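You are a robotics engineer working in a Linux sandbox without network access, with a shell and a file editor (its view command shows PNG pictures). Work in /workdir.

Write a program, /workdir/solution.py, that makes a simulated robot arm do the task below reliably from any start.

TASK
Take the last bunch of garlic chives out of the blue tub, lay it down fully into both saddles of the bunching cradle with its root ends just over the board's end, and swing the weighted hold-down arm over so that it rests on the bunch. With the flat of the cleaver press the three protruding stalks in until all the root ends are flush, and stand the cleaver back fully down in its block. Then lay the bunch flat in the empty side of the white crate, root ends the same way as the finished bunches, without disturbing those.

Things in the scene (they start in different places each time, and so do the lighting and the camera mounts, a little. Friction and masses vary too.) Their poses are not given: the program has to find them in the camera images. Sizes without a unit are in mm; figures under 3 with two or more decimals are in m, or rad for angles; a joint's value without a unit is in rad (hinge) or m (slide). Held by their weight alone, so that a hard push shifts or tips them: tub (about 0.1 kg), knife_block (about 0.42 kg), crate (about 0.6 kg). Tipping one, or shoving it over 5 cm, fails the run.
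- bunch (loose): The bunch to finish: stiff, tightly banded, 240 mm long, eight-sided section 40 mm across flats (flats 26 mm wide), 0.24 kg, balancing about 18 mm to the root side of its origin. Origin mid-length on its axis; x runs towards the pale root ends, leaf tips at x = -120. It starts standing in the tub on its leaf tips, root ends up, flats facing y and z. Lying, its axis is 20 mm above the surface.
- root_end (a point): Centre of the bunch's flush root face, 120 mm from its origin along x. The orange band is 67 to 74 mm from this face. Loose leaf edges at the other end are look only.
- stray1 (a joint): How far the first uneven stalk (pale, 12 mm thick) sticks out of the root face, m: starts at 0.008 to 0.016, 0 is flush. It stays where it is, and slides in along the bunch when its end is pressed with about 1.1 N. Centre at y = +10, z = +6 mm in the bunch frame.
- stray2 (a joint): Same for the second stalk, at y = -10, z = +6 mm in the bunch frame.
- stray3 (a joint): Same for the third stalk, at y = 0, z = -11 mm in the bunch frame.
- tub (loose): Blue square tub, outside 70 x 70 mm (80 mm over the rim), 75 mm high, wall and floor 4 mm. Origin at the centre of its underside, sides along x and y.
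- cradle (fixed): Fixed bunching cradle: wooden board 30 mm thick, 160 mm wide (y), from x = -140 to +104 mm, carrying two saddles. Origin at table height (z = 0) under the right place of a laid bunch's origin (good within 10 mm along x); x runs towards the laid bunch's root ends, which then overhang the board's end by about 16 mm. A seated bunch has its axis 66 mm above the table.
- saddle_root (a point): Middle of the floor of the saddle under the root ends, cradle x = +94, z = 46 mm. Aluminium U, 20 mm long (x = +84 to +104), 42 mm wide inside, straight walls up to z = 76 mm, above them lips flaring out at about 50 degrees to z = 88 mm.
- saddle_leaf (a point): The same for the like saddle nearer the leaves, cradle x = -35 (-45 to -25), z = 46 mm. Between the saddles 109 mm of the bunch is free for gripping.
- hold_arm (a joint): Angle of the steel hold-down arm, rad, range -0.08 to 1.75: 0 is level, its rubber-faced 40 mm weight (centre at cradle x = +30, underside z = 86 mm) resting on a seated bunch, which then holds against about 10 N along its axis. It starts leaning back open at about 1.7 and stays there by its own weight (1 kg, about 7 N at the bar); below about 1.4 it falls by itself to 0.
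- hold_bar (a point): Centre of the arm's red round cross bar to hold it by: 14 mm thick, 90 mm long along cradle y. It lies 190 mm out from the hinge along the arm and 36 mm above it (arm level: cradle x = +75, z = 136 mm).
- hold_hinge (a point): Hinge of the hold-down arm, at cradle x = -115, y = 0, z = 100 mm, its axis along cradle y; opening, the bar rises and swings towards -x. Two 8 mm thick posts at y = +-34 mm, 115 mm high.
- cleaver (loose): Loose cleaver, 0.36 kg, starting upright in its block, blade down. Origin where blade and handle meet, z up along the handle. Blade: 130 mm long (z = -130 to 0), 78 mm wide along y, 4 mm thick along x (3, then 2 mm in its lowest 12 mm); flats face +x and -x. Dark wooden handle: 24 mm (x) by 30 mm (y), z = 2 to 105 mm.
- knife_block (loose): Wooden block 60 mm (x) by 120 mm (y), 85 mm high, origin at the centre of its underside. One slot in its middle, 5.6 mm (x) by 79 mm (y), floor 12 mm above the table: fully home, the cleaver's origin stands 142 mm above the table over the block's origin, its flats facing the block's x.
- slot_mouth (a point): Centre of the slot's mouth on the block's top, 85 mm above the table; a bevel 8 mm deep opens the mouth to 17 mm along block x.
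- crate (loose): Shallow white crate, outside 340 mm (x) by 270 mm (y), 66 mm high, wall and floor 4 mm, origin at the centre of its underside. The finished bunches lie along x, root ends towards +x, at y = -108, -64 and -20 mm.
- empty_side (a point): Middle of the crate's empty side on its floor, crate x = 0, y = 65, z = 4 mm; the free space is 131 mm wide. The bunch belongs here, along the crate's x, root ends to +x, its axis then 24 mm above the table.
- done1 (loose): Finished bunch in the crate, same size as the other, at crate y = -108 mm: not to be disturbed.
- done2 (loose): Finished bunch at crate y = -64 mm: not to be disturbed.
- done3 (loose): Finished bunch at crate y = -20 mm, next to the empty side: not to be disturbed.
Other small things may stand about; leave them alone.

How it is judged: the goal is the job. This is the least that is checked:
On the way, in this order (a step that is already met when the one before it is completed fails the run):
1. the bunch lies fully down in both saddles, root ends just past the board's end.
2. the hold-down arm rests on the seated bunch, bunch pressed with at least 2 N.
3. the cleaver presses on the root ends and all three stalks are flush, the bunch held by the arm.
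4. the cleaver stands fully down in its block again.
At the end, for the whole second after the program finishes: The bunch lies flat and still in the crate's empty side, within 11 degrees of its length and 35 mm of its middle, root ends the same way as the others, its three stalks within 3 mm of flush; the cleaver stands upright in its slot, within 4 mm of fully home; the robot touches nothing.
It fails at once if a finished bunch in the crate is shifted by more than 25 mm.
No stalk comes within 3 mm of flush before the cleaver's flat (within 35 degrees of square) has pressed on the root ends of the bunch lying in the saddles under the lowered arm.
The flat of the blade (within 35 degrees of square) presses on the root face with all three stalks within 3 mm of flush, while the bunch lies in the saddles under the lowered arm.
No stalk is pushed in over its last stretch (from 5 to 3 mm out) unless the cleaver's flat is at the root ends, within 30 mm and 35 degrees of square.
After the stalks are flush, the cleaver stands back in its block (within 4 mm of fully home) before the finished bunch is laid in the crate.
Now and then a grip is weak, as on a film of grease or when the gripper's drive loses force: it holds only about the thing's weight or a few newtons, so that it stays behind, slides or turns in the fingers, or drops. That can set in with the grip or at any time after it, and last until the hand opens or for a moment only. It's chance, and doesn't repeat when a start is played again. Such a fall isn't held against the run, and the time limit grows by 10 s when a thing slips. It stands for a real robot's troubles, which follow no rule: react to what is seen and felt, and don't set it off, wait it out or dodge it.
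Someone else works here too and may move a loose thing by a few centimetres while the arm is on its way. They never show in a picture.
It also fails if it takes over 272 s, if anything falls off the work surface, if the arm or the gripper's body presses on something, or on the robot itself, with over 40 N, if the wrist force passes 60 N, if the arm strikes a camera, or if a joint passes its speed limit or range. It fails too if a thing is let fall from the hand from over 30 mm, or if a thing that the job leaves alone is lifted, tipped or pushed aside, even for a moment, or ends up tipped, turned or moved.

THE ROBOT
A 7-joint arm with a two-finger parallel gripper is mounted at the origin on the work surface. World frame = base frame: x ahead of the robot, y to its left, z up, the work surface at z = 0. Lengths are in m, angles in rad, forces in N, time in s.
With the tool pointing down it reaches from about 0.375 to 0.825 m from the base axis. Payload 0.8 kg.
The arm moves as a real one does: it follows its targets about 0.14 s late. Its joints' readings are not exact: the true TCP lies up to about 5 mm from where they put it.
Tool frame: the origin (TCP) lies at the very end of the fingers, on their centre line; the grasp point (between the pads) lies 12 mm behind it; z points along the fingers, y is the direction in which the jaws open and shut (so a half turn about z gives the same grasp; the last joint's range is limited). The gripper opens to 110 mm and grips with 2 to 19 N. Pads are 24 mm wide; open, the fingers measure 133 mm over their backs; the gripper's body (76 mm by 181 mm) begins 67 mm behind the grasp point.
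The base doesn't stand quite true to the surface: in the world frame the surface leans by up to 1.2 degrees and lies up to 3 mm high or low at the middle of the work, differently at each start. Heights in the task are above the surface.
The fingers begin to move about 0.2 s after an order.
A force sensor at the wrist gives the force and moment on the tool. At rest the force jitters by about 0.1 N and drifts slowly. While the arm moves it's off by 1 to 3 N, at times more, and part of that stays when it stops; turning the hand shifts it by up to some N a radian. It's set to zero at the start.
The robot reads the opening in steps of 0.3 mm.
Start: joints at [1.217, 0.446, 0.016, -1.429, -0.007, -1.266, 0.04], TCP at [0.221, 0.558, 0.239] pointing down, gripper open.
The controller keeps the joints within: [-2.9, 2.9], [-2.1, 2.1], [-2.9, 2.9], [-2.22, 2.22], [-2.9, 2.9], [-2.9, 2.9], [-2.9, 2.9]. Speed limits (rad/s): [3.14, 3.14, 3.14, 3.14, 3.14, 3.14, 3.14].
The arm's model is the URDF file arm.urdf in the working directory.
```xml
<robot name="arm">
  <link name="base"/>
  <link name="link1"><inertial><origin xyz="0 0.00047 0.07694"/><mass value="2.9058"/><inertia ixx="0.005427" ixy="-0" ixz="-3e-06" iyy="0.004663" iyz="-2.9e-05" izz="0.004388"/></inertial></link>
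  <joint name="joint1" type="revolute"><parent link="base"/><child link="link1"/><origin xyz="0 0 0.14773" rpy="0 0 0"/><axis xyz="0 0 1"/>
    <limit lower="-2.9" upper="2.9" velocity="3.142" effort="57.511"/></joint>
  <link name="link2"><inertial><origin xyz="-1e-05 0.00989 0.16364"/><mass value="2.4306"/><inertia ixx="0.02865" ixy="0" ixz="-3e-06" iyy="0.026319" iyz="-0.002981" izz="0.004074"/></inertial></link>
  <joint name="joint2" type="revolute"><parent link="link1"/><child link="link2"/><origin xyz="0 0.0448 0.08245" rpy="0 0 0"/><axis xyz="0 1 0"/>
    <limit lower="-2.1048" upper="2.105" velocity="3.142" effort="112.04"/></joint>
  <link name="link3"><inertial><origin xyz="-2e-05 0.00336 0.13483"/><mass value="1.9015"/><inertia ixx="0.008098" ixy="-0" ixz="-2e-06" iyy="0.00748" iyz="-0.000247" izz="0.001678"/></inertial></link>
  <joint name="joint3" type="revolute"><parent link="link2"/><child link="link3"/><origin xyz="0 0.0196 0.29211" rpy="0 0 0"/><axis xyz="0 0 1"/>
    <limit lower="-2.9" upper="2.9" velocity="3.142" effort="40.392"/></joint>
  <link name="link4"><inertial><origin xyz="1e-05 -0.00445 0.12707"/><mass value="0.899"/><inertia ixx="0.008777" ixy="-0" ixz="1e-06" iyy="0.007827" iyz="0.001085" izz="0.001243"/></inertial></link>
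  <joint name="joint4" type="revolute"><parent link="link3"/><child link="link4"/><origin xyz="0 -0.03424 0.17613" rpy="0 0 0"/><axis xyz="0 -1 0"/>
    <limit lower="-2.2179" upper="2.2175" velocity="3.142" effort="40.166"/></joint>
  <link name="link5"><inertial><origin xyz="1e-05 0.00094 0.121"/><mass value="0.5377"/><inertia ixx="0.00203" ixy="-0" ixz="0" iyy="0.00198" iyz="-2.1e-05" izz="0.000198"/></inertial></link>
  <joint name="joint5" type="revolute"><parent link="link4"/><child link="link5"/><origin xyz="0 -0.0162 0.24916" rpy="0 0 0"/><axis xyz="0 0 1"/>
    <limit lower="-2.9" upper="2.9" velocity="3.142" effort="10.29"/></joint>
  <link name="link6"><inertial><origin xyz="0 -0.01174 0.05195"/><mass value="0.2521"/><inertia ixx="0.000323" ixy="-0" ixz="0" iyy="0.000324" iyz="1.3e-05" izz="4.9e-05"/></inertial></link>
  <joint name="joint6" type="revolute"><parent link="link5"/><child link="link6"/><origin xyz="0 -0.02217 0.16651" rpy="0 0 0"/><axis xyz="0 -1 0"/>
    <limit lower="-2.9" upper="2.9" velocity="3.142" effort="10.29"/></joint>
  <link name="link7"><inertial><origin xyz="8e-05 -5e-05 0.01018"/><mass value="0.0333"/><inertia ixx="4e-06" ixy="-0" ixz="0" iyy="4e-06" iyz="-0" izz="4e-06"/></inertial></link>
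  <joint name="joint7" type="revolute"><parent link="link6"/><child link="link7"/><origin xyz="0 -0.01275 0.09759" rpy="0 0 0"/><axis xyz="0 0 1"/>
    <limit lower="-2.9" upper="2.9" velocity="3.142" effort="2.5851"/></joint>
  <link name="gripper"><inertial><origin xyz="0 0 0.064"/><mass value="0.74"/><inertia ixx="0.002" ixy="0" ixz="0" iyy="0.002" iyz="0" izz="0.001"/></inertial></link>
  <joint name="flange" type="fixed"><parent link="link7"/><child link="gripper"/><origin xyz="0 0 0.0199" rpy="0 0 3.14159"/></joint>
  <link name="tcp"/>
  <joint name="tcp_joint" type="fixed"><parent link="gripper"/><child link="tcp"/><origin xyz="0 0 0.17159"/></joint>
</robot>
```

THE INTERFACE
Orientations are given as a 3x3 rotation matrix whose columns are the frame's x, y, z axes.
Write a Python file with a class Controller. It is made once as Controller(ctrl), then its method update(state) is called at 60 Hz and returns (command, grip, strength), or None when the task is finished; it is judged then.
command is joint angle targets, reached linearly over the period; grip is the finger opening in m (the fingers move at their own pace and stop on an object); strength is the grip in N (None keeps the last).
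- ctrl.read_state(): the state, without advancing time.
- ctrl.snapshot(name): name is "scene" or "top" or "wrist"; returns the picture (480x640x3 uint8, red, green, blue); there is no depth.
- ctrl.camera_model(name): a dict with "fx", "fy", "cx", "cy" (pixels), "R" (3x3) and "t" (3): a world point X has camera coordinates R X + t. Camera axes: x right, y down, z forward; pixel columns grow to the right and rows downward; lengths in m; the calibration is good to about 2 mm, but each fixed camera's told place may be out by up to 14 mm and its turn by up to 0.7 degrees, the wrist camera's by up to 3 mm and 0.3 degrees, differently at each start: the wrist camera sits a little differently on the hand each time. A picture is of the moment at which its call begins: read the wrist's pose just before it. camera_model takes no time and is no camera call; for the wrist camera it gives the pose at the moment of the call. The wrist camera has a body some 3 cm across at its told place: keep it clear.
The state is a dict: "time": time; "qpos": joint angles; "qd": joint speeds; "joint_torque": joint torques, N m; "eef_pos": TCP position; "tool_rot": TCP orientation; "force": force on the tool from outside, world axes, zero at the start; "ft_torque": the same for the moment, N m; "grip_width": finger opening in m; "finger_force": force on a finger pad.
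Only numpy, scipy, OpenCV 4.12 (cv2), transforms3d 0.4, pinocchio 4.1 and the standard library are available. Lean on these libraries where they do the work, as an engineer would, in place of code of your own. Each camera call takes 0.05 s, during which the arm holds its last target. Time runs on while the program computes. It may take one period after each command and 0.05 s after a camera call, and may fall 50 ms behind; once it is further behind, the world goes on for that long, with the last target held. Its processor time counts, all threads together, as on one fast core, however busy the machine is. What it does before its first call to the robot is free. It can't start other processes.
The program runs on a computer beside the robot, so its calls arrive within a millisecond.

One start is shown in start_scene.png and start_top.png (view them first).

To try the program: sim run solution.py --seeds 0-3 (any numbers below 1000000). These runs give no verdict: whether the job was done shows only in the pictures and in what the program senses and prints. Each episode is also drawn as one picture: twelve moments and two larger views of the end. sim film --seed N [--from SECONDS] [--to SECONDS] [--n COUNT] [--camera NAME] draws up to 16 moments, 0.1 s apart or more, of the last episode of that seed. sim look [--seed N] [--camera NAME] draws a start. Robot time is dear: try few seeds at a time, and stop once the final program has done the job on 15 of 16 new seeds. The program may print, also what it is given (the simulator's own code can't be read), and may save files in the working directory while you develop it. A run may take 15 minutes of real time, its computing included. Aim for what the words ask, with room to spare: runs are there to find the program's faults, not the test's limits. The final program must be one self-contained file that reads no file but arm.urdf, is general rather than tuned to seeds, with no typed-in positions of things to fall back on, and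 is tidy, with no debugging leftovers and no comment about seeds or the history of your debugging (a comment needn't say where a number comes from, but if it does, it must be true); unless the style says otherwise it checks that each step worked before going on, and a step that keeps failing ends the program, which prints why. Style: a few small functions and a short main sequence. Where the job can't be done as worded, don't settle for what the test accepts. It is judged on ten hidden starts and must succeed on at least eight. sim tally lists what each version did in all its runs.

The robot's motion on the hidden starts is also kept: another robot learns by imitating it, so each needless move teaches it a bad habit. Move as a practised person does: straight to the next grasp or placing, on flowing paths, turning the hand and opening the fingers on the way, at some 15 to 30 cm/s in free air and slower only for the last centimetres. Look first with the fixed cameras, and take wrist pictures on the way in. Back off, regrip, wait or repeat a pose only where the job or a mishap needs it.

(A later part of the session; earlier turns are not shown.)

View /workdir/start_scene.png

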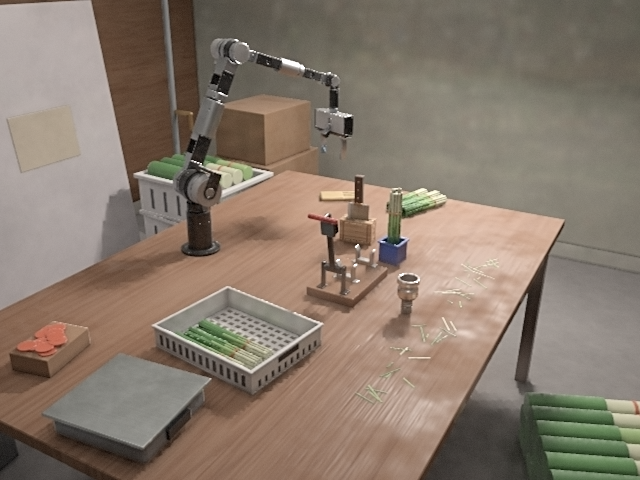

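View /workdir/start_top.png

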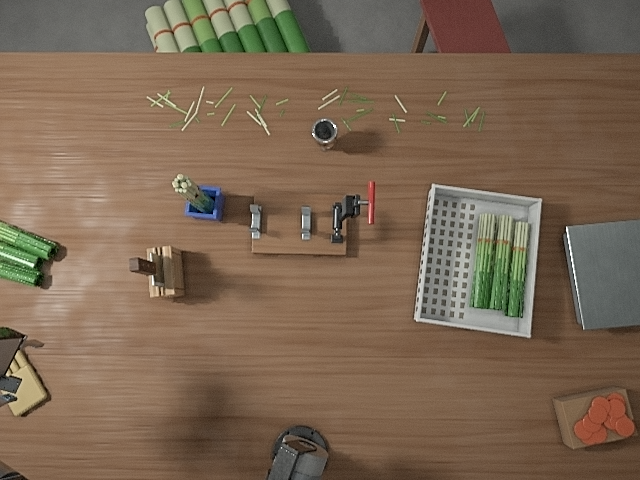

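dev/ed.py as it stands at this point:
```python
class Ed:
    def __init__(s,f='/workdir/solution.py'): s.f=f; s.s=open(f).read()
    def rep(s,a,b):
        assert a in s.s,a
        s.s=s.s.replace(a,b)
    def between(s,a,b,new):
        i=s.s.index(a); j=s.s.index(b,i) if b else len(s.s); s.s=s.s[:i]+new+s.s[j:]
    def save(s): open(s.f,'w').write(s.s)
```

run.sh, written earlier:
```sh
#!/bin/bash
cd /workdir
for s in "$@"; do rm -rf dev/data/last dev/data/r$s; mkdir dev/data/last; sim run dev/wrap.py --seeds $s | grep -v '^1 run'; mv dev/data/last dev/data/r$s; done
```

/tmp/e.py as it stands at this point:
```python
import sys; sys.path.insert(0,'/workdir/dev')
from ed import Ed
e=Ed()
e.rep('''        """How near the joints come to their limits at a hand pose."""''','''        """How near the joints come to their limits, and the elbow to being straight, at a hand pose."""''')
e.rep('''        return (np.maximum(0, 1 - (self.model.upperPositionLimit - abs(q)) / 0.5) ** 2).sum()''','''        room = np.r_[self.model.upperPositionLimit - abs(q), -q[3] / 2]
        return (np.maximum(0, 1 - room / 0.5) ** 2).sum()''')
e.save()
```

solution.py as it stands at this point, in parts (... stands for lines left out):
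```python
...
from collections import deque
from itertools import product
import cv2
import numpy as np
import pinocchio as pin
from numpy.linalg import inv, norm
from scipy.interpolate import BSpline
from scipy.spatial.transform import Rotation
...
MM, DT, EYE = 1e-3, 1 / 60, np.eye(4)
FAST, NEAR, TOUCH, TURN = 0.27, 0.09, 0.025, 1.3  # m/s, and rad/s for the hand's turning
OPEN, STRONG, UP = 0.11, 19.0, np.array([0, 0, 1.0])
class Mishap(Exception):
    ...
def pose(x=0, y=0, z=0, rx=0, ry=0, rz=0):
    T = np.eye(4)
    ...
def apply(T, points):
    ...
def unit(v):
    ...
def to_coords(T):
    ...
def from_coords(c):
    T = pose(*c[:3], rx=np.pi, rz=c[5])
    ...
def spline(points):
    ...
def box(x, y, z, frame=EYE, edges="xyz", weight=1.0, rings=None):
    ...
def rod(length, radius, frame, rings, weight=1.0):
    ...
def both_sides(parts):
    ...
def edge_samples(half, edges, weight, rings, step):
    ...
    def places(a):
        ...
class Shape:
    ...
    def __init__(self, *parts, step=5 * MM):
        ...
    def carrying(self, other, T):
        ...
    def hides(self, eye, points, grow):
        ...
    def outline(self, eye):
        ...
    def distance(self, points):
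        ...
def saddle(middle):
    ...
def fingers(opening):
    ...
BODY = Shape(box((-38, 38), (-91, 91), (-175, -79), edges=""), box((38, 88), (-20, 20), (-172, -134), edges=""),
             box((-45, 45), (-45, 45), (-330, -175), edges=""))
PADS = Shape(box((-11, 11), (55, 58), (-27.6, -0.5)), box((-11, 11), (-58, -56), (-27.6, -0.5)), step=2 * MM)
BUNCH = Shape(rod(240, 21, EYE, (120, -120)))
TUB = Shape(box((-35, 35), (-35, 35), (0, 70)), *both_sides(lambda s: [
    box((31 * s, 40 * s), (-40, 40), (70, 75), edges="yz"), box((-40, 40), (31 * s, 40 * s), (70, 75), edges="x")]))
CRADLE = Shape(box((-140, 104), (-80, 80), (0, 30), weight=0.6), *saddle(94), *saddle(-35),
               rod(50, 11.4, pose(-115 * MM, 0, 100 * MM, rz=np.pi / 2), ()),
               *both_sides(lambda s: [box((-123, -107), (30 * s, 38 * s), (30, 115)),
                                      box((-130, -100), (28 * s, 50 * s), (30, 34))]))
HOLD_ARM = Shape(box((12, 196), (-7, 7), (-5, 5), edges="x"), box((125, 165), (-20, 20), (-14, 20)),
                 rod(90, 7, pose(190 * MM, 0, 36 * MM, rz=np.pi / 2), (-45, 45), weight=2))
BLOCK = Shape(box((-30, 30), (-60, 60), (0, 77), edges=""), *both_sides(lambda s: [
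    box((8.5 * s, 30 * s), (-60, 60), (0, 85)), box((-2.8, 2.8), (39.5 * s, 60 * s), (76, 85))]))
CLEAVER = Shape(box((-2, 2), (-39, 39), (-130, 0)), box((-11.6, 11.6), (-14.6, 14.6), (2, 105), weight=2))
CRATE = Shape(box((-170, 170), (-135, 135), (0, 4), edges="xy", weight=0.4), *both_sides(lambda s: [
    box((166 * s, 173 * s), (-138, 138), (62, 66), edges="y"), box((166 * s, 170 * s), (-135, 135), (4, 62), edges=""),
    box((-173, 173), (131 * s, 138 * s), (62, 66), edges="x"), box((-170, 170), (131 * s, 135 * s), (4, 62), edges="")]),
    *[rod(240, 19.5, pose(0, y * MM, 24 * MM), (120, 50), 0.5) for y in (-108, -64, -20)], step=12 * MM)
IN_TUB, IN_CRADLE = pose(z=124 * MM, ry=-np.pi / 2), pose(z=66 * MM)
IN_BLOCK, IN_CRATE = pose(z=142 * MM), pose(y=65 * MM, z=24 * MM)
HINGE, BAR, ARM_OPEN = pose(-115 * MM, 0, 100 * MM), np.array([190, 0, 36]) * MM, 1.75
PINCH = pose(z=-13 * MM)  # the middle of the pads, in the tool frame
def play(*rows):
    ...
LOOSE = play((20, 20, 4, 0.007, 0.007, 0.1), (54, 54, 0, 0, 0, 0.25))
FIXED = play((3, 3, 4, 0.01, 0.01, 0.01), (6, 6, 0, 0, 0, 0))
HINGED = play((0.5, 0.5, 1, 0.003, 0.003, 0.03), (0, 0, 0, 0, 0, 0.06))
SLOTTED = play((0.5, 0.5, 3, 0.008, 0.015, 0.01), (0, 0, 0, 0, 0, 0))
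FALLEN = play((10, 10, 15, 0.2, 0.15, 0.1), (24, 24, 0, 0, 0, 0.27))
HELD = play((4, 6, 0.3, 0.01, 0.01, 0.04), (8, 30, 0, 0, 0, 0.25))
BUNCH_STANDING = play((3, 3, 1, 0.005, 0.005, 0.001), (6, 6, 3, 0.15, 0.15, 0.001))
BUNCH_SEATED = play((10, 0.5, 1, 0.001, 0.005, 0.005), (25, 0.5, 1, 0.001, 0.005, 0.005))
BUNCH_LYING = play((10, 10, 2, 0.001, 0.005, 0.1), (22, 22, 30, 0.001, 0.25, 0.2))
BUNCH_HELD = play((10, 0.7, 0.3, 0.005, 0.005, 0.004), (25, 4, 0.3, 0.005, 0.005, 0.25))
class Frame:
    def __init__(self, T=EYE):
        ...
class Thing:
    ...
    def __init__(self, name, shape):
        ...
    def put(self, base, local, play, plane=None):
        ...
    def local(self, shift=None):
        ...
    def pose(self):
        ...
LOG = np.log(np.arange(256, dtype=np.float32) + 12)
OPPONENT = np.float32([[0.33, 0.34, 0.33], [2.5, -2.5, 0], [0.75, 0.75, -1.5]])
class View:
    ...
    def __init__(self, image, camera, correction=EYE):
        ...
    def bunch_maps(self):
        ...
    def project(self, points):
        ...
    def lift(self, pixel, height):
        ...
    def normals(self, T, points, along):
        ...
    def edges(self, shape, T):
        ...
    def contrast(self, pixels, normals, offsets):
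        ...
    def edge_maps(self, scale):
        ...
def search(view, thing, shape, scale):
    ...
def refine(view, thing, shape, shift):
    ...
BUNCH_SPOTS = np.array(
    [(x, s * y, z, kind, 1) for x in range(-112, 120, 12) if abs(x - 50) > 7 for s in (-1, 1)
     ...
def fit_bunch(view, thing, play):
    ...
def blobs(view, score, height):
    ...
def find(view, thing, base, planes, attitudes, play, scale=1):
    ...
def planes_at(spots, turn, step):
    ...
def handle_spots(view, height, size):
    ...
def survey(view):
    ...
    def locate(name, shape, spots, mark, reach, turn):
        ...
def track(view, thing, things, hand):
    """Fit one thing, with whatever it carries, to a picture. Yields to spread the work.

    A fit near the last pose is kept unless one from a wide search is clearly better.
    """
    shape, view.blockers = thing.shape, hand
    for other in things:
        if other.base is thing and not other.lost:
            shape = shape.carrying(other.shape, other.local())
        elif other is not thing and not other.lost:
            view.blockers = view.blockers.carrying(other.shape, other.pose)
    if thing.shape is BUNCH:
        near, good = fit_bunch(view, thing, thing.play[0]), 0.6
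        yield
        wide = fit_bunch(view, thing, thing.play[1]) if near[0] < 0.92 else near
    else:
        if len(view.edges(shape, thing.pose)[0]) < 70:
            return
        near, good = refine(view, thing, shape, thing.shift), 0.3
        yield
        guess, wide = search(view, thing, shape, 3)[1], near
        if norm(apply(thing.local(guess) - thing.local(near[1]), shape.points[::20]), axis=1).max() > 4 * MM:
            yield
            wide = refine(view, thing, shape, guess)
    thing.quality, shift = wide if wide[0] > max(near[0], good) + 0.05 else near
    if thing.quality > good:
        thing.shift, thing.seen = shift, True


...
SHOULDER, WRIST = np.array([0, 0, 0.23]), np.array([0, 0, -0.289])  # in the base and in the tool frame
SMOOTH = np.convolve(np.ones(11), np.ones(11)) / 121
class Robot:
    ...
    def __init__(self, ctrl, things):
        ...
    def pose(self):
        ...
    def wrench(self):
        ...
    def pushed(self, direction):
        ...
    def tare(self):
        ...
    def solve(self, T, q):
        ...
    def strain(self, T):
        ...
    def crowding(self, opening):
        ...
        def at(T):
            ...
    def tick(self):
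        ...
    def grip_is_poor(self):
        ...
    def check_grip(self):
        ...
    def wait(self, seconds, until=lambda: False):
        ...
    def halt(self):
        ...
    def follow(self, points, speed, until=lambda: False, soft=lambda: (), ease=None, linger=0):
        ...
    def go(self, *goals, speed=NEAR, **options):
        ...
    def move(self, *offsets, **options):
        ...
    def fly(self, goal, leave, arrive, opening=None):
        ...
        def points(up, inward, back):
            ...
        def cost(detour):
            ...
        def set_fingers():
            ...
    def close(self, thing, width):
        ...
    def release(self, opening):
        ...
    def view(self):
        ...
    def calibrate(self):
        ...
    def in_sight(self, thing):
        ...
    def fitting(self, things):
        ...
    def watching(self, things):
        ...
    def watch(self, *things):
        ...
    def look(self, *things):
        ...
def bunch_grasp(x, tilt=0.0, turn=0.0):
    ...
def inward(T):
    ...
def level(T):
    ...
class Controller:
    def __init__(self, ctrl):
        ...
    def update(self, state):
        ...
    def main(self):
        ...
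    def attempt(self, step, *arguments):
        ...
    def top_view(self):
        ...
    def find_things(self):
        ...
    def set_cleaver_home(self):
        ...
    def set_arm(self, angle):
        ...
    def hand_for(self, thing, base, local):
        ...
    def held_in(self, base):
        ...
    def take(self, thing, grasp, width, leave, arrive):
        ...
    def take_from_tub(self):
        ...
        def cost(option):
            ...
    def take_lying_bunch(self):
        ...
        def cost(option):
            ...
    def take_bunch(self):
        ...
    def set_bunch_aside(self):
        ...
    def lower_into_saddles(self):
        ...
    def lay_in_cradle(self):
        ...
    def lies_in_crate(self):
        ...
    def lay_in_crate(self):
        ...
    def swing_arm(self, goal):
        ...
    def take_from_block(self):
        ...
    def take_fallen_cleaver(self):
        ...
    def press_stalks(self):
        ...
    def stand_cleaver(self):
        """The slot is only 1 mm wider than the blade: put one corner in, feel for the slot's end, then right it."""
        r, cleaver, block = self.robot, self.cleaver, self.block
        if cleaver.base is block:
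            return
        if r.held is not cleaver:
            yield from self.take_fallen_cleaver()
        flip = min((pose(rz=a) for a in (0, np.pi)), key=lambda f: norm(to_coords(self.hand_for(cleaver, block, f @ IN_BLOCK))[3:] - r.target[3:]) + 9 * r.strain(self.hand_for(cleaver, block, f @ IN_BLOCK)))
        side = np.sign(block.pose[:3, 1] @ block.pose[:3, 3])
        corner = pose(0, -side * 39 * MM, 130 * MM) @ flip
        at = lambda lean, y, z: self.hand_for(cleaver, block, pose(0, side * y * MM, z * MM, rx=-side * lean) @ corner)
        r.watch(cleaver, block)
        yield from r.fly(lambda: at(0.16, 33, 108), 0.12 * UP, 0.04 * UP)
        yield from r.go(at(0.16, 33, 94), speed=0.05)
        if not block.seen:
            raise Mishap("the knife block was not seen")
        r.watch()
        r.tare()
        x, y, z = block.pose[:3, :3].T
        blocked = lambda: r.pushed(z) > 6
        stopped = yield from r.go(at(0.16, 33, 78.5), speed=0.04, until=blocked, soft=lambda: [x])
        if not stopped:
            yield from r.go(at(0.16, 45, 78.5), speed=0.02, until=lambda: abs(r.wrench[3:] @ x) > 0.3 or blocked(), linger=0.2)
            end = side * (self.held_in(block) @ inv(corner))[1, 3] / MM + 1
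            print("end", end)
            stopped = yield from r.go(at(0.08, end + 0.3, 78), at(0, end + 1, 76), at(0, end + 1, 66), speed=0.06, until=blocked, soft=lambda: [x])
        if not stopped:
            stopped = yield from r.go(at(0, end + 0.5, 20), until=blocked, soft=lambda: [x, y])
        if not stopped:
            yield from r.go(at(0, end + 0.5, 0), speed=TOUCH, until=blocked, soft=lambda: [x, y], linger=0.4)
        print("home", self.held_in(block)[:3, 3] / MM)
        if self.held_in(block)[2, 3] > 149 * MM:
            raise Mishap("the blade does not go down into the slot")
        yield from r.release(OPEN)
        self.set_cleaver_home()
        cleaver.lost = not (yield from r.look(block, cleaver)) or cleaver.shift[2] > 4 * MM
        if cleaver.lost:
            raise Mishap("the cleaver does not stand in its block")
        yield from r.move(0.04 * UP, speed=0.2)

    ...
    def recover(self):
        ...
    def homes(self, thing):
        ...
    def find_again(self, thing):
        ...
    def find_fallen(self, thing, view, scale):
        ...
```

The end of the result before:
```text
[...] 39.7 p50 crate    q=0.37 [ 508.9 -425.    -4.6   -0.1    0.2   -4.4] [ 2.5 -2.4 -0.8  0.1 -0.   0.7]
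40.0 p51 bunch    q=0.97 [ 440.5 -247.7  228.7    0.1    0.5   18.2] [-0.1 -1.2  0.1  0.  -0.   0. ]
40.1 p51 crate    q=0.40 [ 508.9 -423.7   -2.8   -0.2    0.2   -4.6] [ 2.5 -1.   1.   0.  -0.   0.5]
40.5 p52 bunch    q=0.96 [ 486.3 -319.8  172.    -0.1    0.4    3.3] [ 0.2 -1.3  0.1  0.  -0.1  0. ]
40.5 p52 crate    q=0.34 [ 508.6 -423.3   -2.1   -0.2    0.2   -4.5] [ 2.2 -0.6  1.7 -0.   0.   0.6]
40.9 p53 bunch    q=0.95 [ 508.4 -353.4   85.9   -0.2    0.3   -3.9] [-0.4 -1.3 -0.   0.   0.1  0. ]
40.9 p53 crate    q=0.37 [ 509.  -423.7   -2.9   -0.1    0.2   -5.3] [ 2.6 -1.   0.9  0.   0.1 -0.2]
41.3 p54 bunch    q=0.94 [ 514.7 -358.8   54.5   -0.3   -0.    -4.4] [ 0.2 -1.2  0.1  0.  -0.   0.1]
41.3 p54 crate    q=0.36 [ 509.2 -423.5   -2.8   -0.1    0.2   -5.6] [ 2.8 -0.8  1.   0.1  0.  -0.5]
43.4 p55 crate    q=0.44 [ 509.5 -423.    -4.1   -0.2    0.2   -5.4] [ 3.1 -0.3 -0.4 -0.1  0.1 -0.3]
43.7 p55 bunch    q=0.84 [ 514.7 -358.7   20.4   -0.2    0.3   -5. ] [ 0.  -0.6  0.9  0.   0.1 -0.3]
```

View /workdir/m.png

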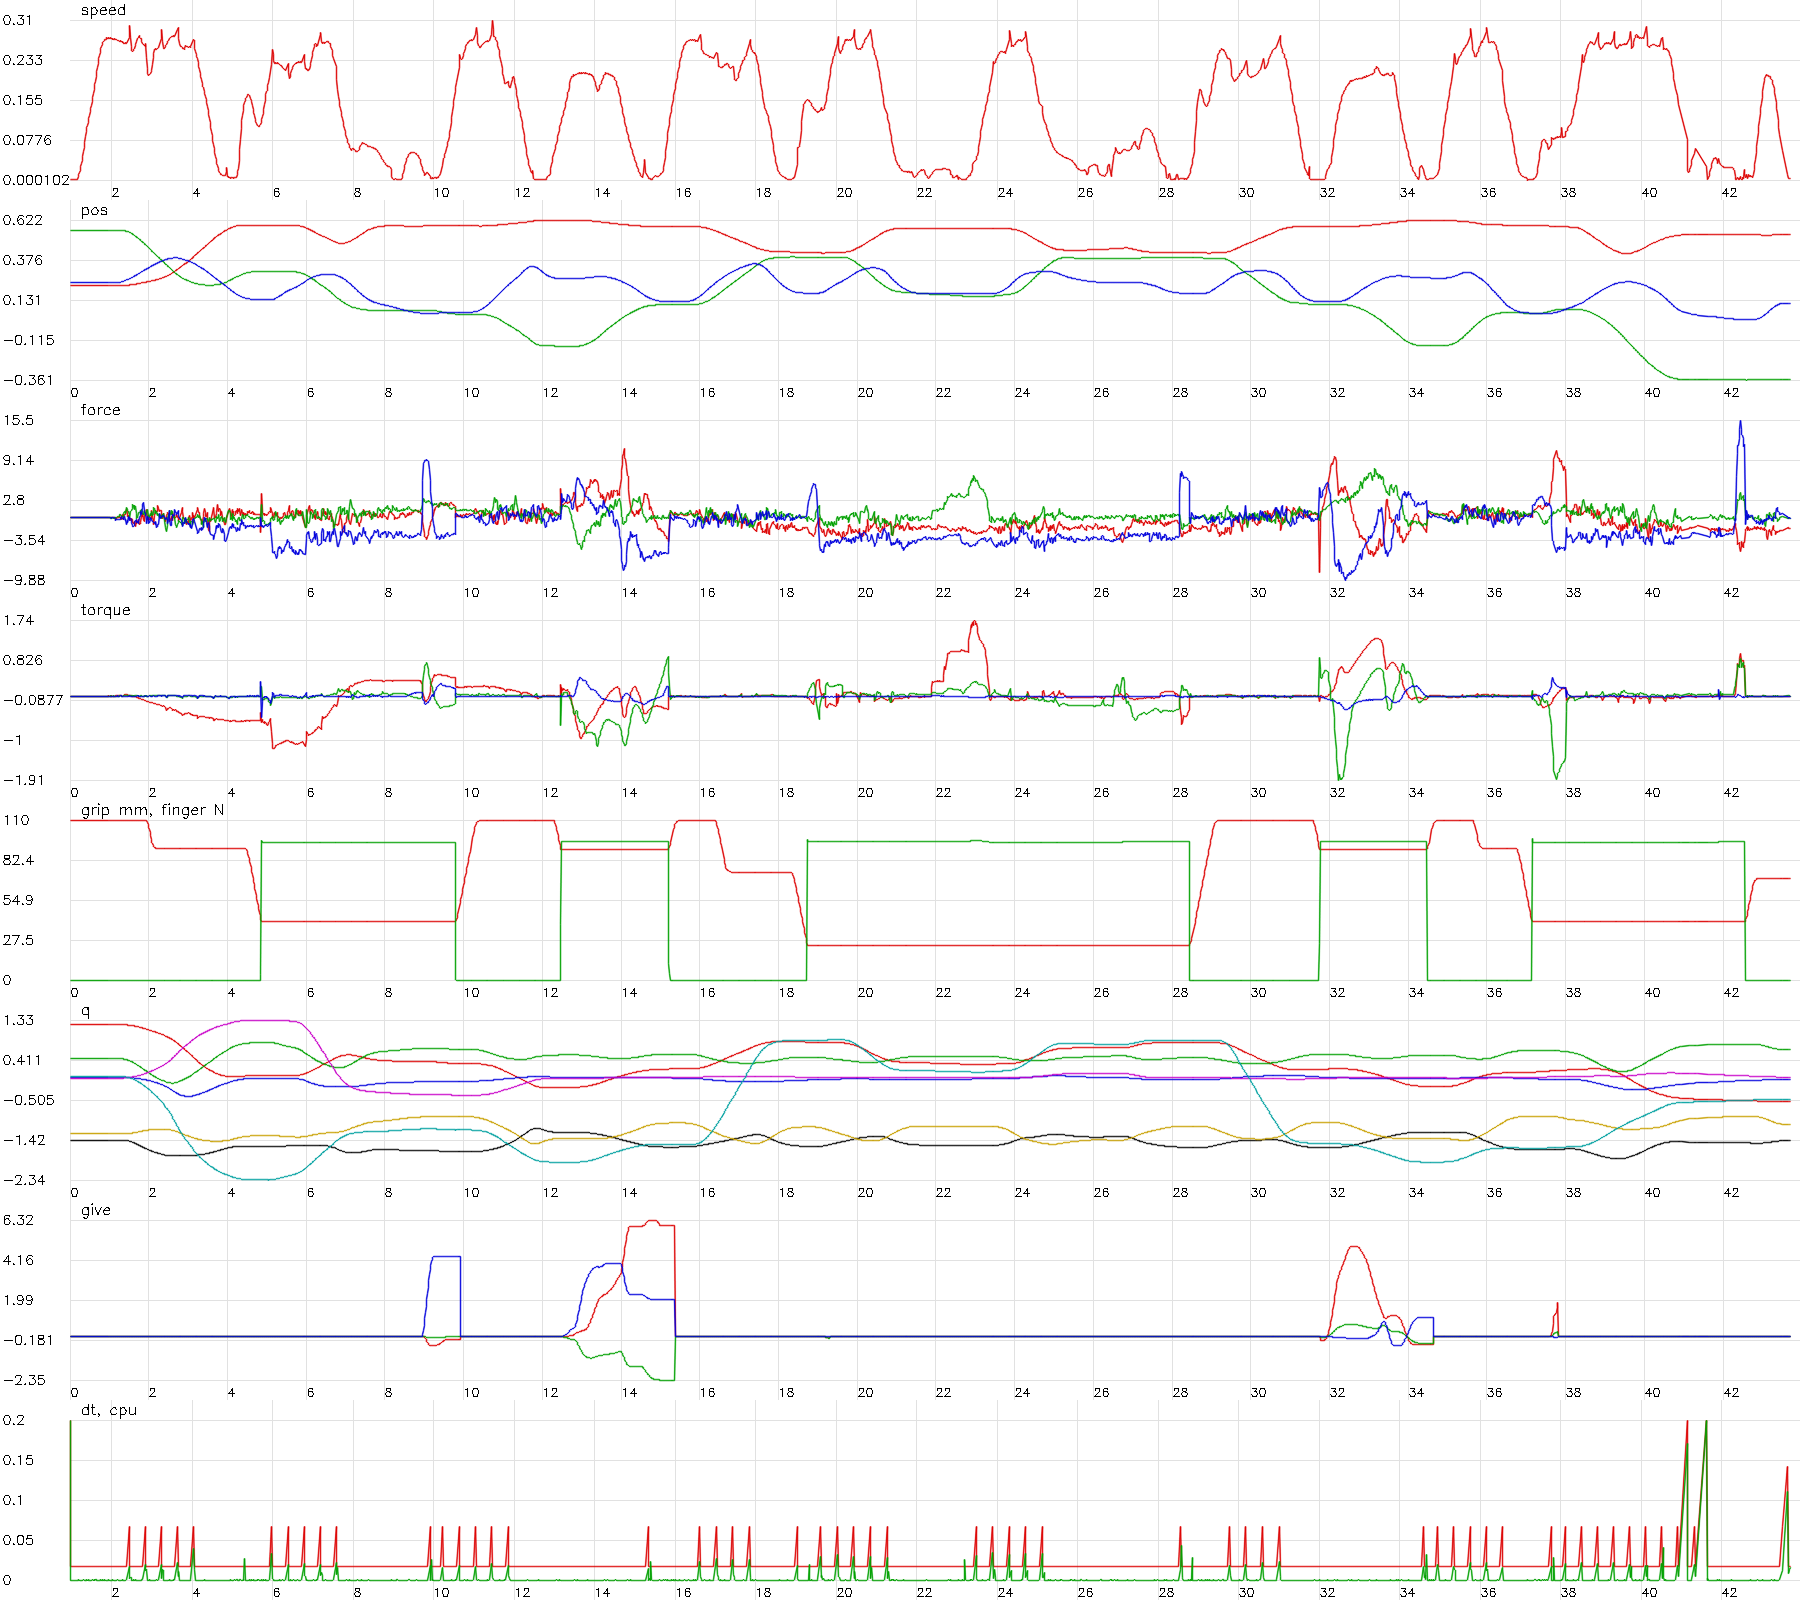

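```bash
cd /workdir && cat > /tmp/e.py <<'EOF'
import sys; sys.path.insert(0,'/workdir/dev')
from ed import Ed
e=Ed()
e.rep("search(view, thing, shape, 3)[1], near","search(view, thing, shape, 6 if thing.shape is CRATE else 3)[1], near")
e.rep("at(0.16, 33,","at(0.16, 31,")
e.rep("at(0.16, 45,","at(0.16, 47,")
e.save()
EOF
python3 /tmp/e.py; dev/run.sh 3 5 8
```

```text
seed 3: ran (43.8 s, 1.03 s of it while the program computed)
  peaks (forces smoothed over 0.04 s; joint_speed as a share of its limit): {'wrist_N': 12.35, 'joint_speed': 0.56}
  printed:
    [25.4] end 43.55496053068221
    [27.2] home [  0.27  -4.97 140.42]
    [42.5] Done.
seed 3 drawn, picture: /workdir/pics/film_36_3.png
seed 5: ran (48.82 s, 0.88 s of it while the program computed)
  peaks (forces smoothed over 0.04 s; joint_speed as a share of its limit): {'wrist_N': 12.5, 'joint_speed': 0.68}
  printed:
    [9.8] lay_in_cradle: the bunch does not lie in its place
    [12.1] home 0 0 [0. 0. 0. 0. 0. 0.]
    [12.1] home 1 0.7829840486651068 [-0.01  0.    0.    0.    0.    0.01]
    [31.1] end 42.11219805629794
    [33.0] home [  0.67  -3.73 140.48]
    [47.5] Done.
seed 5 drawn, picture: /workdir/pics/film_37_5.png
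seed 8: ran (49.03 s, 0.95 s of it while the program computed)
  peaks (forces smoothed over 0.04 s; joint_speed as a share of its limit): {'wrist_N': 15.38, 'joint_speed': 0.69}
  printed:
    [9.9] lay_in_cradle: the bunch does not lie in its place
    [12.1] home 0 0 [0. 0. 0. 0. 0. 0.]
    [12.1] home 1 0.7773917198308513 [-0. -0.  0.  0.  0. -0.]
    [31.0] end 40.10968824476653
    [32.9] home [  0.3   -1.85 138.17]
    [47.7] Done.
seed 8 drawn, picture: /workdir/pics/film_38_8.png
```

```bash
cd /workdir && python3 dev/an.py 5 fits 0 16; python3 dev/an.py 8 fits 6 16; python3 dev/an.py 5 pics 6 16
```

View /workdir/m2.png

```text
1.2 p2 tub      q=0.56 [422.3 364.2   4.7   0.1  -0.1  72.5] [-5.2  0.3  4.7  0.1  0.   2.3]
1.3 p2 bunch    q=0.00 [422.4 364.  128.7  59.5 -89.9 -77. ] [0. 0. 0. 0. 0. 0.]
1.6 p3 tub      q=0.53 [422.9 363.1   3.6   0.1  -0.2  72.5] [-4.6 -0.8  3.6  0.2  0.   2.4]
1.7 p3 bunch    q=0.78 [ 427.7  364.6  127.4   92.1  -89.9 -109.5] [ 3.3 -3.9 -0.2 -0.1  0.   0. ]
2.0 p4 tub      q=0.52 [423.1 362.7   3.5   0.   -0.5  72.4] [-4.5 -1.2  3.5  0.5 -0.2  2.3]
2.1 p4 bunch    q=0.84 [428.  363.8 127.4  82.  -89.4 -99.6] [ 3.7 -4.3 -0.2  0.1 -0.1  0. ]
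2.4 p5 tub      q=0.57 [422.9 362.    3.3   0.1  -0.4  72.1] [-4.7 -1.9  3.3  0.4 -0.   1.9]
2.5 p5 bunch    q=0.83 [429.3 362.9 127.1  76.2 -89.5 -94.1] [ 3.8 -5.5 -0.2 -0.  -0.1  0. ]
2.8 p6 tub      q=0.55 [422.2 362.6   4.5   0.1  -0.4  72.3] [-5.4 -1.3  4.5  0.4 -0.1  2.2]
2.9 p6 bunch    q=0.81 [427.1 364.  128.7  70.2 -89.4 -87.9] [ 3.7 -4.1  0.2  0.1 -0.2  0. ]
3.2 p7 tub      q=0.48 [421.4 363.4   5.5   0.   -0.5  72.2] [-6.1 -0.5  5.5  0.5 -0.2  2.1]
3.3 p7 bunch    q=0.79 [ 426.3  364.2  129.4  103.4  -89.4 -121.2] [ 3.4 -4.4 -0.1 -0.1 -0.   0. ]
4.7 p8 bunch    q=0.68 [ 424.8  360.2  181.5 -158.3  -89.8  140.5] [ 4.5 -0.2  0.1  0.   0.1  0.1]
4.7 p8 cradle   q=0.44 [608.1  19.4   1.5   0.2  -0.2  86.6] [0.3 3.8 1.3 0.2 0.2 1.4]
5.0 p9 bunch    q=0.68 [425.7 346.9 234.9 -64.3 -82.8  48.7] [ 6.7 -0.1  0.3  0.  -0.   0.2]
5.1 p9 cradle   q=0.48 [608.2  19.1   1.4   0.2  -0.3  86.7] [0.4 3.5 1.3 0.3 0.2 1.4]
5.5 p10 bunch    q=0.69 [432.4 305.7 274.9 -56.7 -61.7  49.3] [ 9.4  0.3  0.  -0.  -0.   0.3]
5.5 p10 cradle   q=0.51 [609.   18.6   0.5  -0.4  -0.4  86.6] [ 1.2  3.   0.3  0.4 -0.4  1.4]
5.8 p11 bunch    q=0.75 [440.  257.4 288.4 -47.7 -40.1  53.8] [ 9.5  0.4  0.1  0.  -0.   0.5]
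5.9 p11 cradle   q=0.54 [607.3  21.4   1.8  -0.2  -0.4  86.7] [-0.5  5.8  1.7  0.3 -0.3  1.4]
6.2 p12 bunch    q=0.76 [448.  202.9 293.2 -35.4 -20.9  61.5] [ 9.1  0.6  0.   0.  -0.   0.6]
6.3 p12 cradle   q=0.57 [606.9  20.7   0.1  -0.2  -0.5  87. ] [-0.9  5.1 -0.1  0.5 -0.2  1.8]
6.7 p13 bunch    q=0.74 [463.1 143.  280.3 -18.6  -6.6  73.4] [ 9.1  0.7  0.   0.  -0.1  0.7]
6.7 p13 cradle   q=0.52 [606.   23.3   1.   -0.3  -0.4  86.7] [-1.9  7.7  0.8  0.3 -0.3  1.5]
7.0 p14 bunch    q=0.74 [512.1  87.8 224.7  -5.   -1.3  83.1] [ 9.1  0.7  0.  -0.  -0.1  0.9]
7.1 p14 cradle   q=0.47 [607.1  19.7  -3.2   0.2  -0.3  86.7] [-0.7  4.1 -3.4  0.3  0.2  1.4]
7.5 p15 bunch    q=0.76 [576.2  54.  151.6  -0.1  -0.5  86.2] [ 9.2  0.8  0.   0.  -0.1  1. ]
7.5 p15 cradle   q=0.33 [606.9  19.3  -3.2   0.1  -0.3  86.8] [-0.9  3.7 -3.4  0.3  0.1  1.5]
9.8 p16 bunch    q=0.76 [606.4   8.2  63.4   0.1  -0.4  86.8] [-10.8   0.1   0.7   0.   -0.1   0.1]
12.0 p17 crate    q=0.28 [ 517.1 -440.4   -5.4    0.3    0.1    6.9] [0. 0. 0. 0. 0. 0.]
12.1 p18 bunch    q=0.00 [ 421.1  362.3  129.5  179.2  -89.5 -107. ] [0. 0. 0. 0. 0. 0.]
12.1 p18 bunch    q=0.78 [606.   12.4  63.    0.1  -0.2  87.1] [-6.6  0.7  0.2  0.   0.   0.3]
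12.3 p19 cradle   q=0.51 [606.4  21.4  -1.    0.2  -0.6  86.7] [-1.4  5.8 -1.2  0.6  0.1  1.5]
12.4 p19 bunch    q=0.78 [605.6  13.   64.6   0.2  -0.6  87.2] [-7.6  0.6 -0.3  0.   0.   0.5]
12.8 p20 cradle   q=0.51 [606.3  21.1  -1.8   0.2  -0.4  86.8] [-1.5  5.5 -2.   0.4  0.2  1.5]
12.8 p20 bunch    q=0.78 [605.3  12.6  64.4   0.2  -0.4  87.2] [-8.   0.8  0.3  0.   0.1  0.4]
13.2 p21 cradle   q=0.51 [606.7  21.   -2.1   0.   -0.4  86.7] [-1.1  5.4 -2.3  0.4  0.   1.5]
13.2 p21 bunch    q=0.78 [605.1  12.6  64.    0.   -0.4  87.4] [-8.   1.2  0.2  0.  -0.   0.6]
13.6 p22 cradle   q=0.49 [606.7  20.9  -2.4   0.2  -0.3  86.6] [-1.1  5.3 -2.6  0.3  0.2  1.4]
13.6 p22 bunch    q=0.81 [605.4  11.9  63.7   0.2  -0.3  86.9] [-8.7  1.   0.1 -0.   0.   0.3]
14.0 p23 cradle   q=0.43 [606.8  21.2  -2.    0.   -0.4  86.6] [-1.   5.6 -2.2  0.4  0.   1.4]
14.0 p23 bunch    q=0.81 [605.4  13.7  63.9   0.   -0.5  86.9] [-7.1  1.1 -0.  -0.  -0.1  0.3]
15.3 p24 bunch    q=0.80 [606.2  18.1  64.5   0.   -0.5  86.9] [-2.7  0.5  0.5 -0.  -0.1  0.3]
15.7 p25 cradle   q=0.37 [606.5  21.   -1.1  -0.4  -0.1  86.6] [-1.3  5.4 -1.3  0.1 -0.4  1.4]
6.2 p12 bunch    q=0.82 [418.2 202.9 322.7 -38.1 -21.1  66.3] [ 2.8  0.8  0.3 -0.   0.1  0.2]
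6.3 p12 cradle   q=0.62 [577.2  29.5  -0.    0.5   0.1  96.1] [-5.   8.  -0.1 -0.1  0.5  1.3]
6.6 p13 bunch    q=0.78 [424.3 146.4 304.5 -21.6  -6.7  79. ] [4.1 1.1 0.2 0.  0.  0.2]
6.7 p13 cradle   q=0.55 [575.1  31.   -1.2   0.5   0.2  96.9] [-7.1  9.5 -1.2 -0.2  0.5  2. ]
7.0 p14 bunch    q=0.75 [464.7  89.5 242.   -6.   -0.5  91. ] [ 3.9  1.5  0.1  0.  -0.   0.2]
7.1 p14 cradle   q=0.47 [577.3  31.9  -2.4   0.3   0.3  96.1] [-4.9 10.4 -2.5 -0.3  0.3  1.2]
7.4 p15 bunch    q=0.82 [530.2  62.6 163.2  -0.1   0.2  95.6] [ 3.9  1.6  0.1 -0.   0.   0.3]
7.5 p15 cradle   q=0.42 [579.3  31.3  -4.2   0.1   0.3  95.5] [-2.9  9.7 -4.2 -0.3  0.   0.7]
7.8 p16 bunch    q=0.83 [571.5  55.9 120.8   0.4   0.2  96. ] [3.7 1.7 0.1 0.  0.  0.3]
9.8 p17 bunch    q=0.78 [579.5  26.2  62.2   0.1   0.3  95.5] [-5.3  0.4  0.4 -0.   0.1 -0. ]
12.1 p18 crate    q=0.38 [ 473.5 -447.2   -1.5   -0.2    0.     3.3] [ 0.1 -3.3  0.4  0.   0.   1.1]
12.1 p19 bunch    q=0.00 [421.7 366.  123.5  50.4 -89.7  24.4] [0. 0. 0. 0. 0. 0.]
12.1 p19 bunch    q=0.78 [579.6  31.1  62.2   0.1   0.3  95.5] [-0.5 -0.3  0.4  0.   0.  -0. ]
12.5 p20 cradle   q=0.54 [577.7  32.   -2.3   0.6  -0.   95.6] [-4.5 10.5 -2.3 -0.   0.5  0.7]
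12.6 p20 bunch    q=0.78 [579.2  30.8  63.8   0.6   0.   95.6] [-1.3 -0.7  0.1  0.   0.  -0. ]
12.9 p21 cradle   q=0.54 [577.8  32.7  -1.9   0.4  -0.1  95.6] [-4.4 11.2 -1.9  0.1  0.4  0.8]
12.9 p21 bunch    q=0.77 [578.8  29.4  64.2   0.4  -0.   95.5] [-3.3 -0.1  0.2  0.   0.1 -0.1]
13.3 p22 cradle   q=0.54 [578.1  32.2  -2.5   0.4  -0.1  95.7] [-4.1 10.7 -2.6  0.   0.4  0.8]
13.3 p22 bunch    q=0.79 [579.   30.1  63.9   0.4  -0.   95.1] [-2.1 -0.2  0.5 -0.   0.  -0.6]
13.7 p23 cradle   q=0.53 [577.6  32.4  -2.8   0.4   0.   95.8] [-4.6 10.9 -2.8 -0.1  0.4  0.9]
13.8 p23 bunch    q=0.81 [578.8  31.3  63.6   0.4   0.1  95.2] [-1.2 -0.6  0.4  0.   0.1 -0.6]
14.1 p24 cradle   q=0.49 [577.2  32.3  -3.2   0.5   0.1  95.8] [-5.  10.8 -3.3 -0.1  0.5  1. ]
14.2 p24 bunch    q=0.84 [578.6  31.9  62.8   0.5   0.1  95.1] [-0.6 -0.8  0.1  0.  -0.  -0.8]
15.4 p25 bunch    q=0.80 [578.6  32.5  63.3   0.5   0.1  95.7] [-0.1 -0.9  0.6  0.   0.  -0.2]
15.7 p26 cradle   q=0.41 [577.5  32.4  -2.4   0.2   0.1  95.6] [-4.7 10.9 -2.4 -0.2  0.2  0.8]
```

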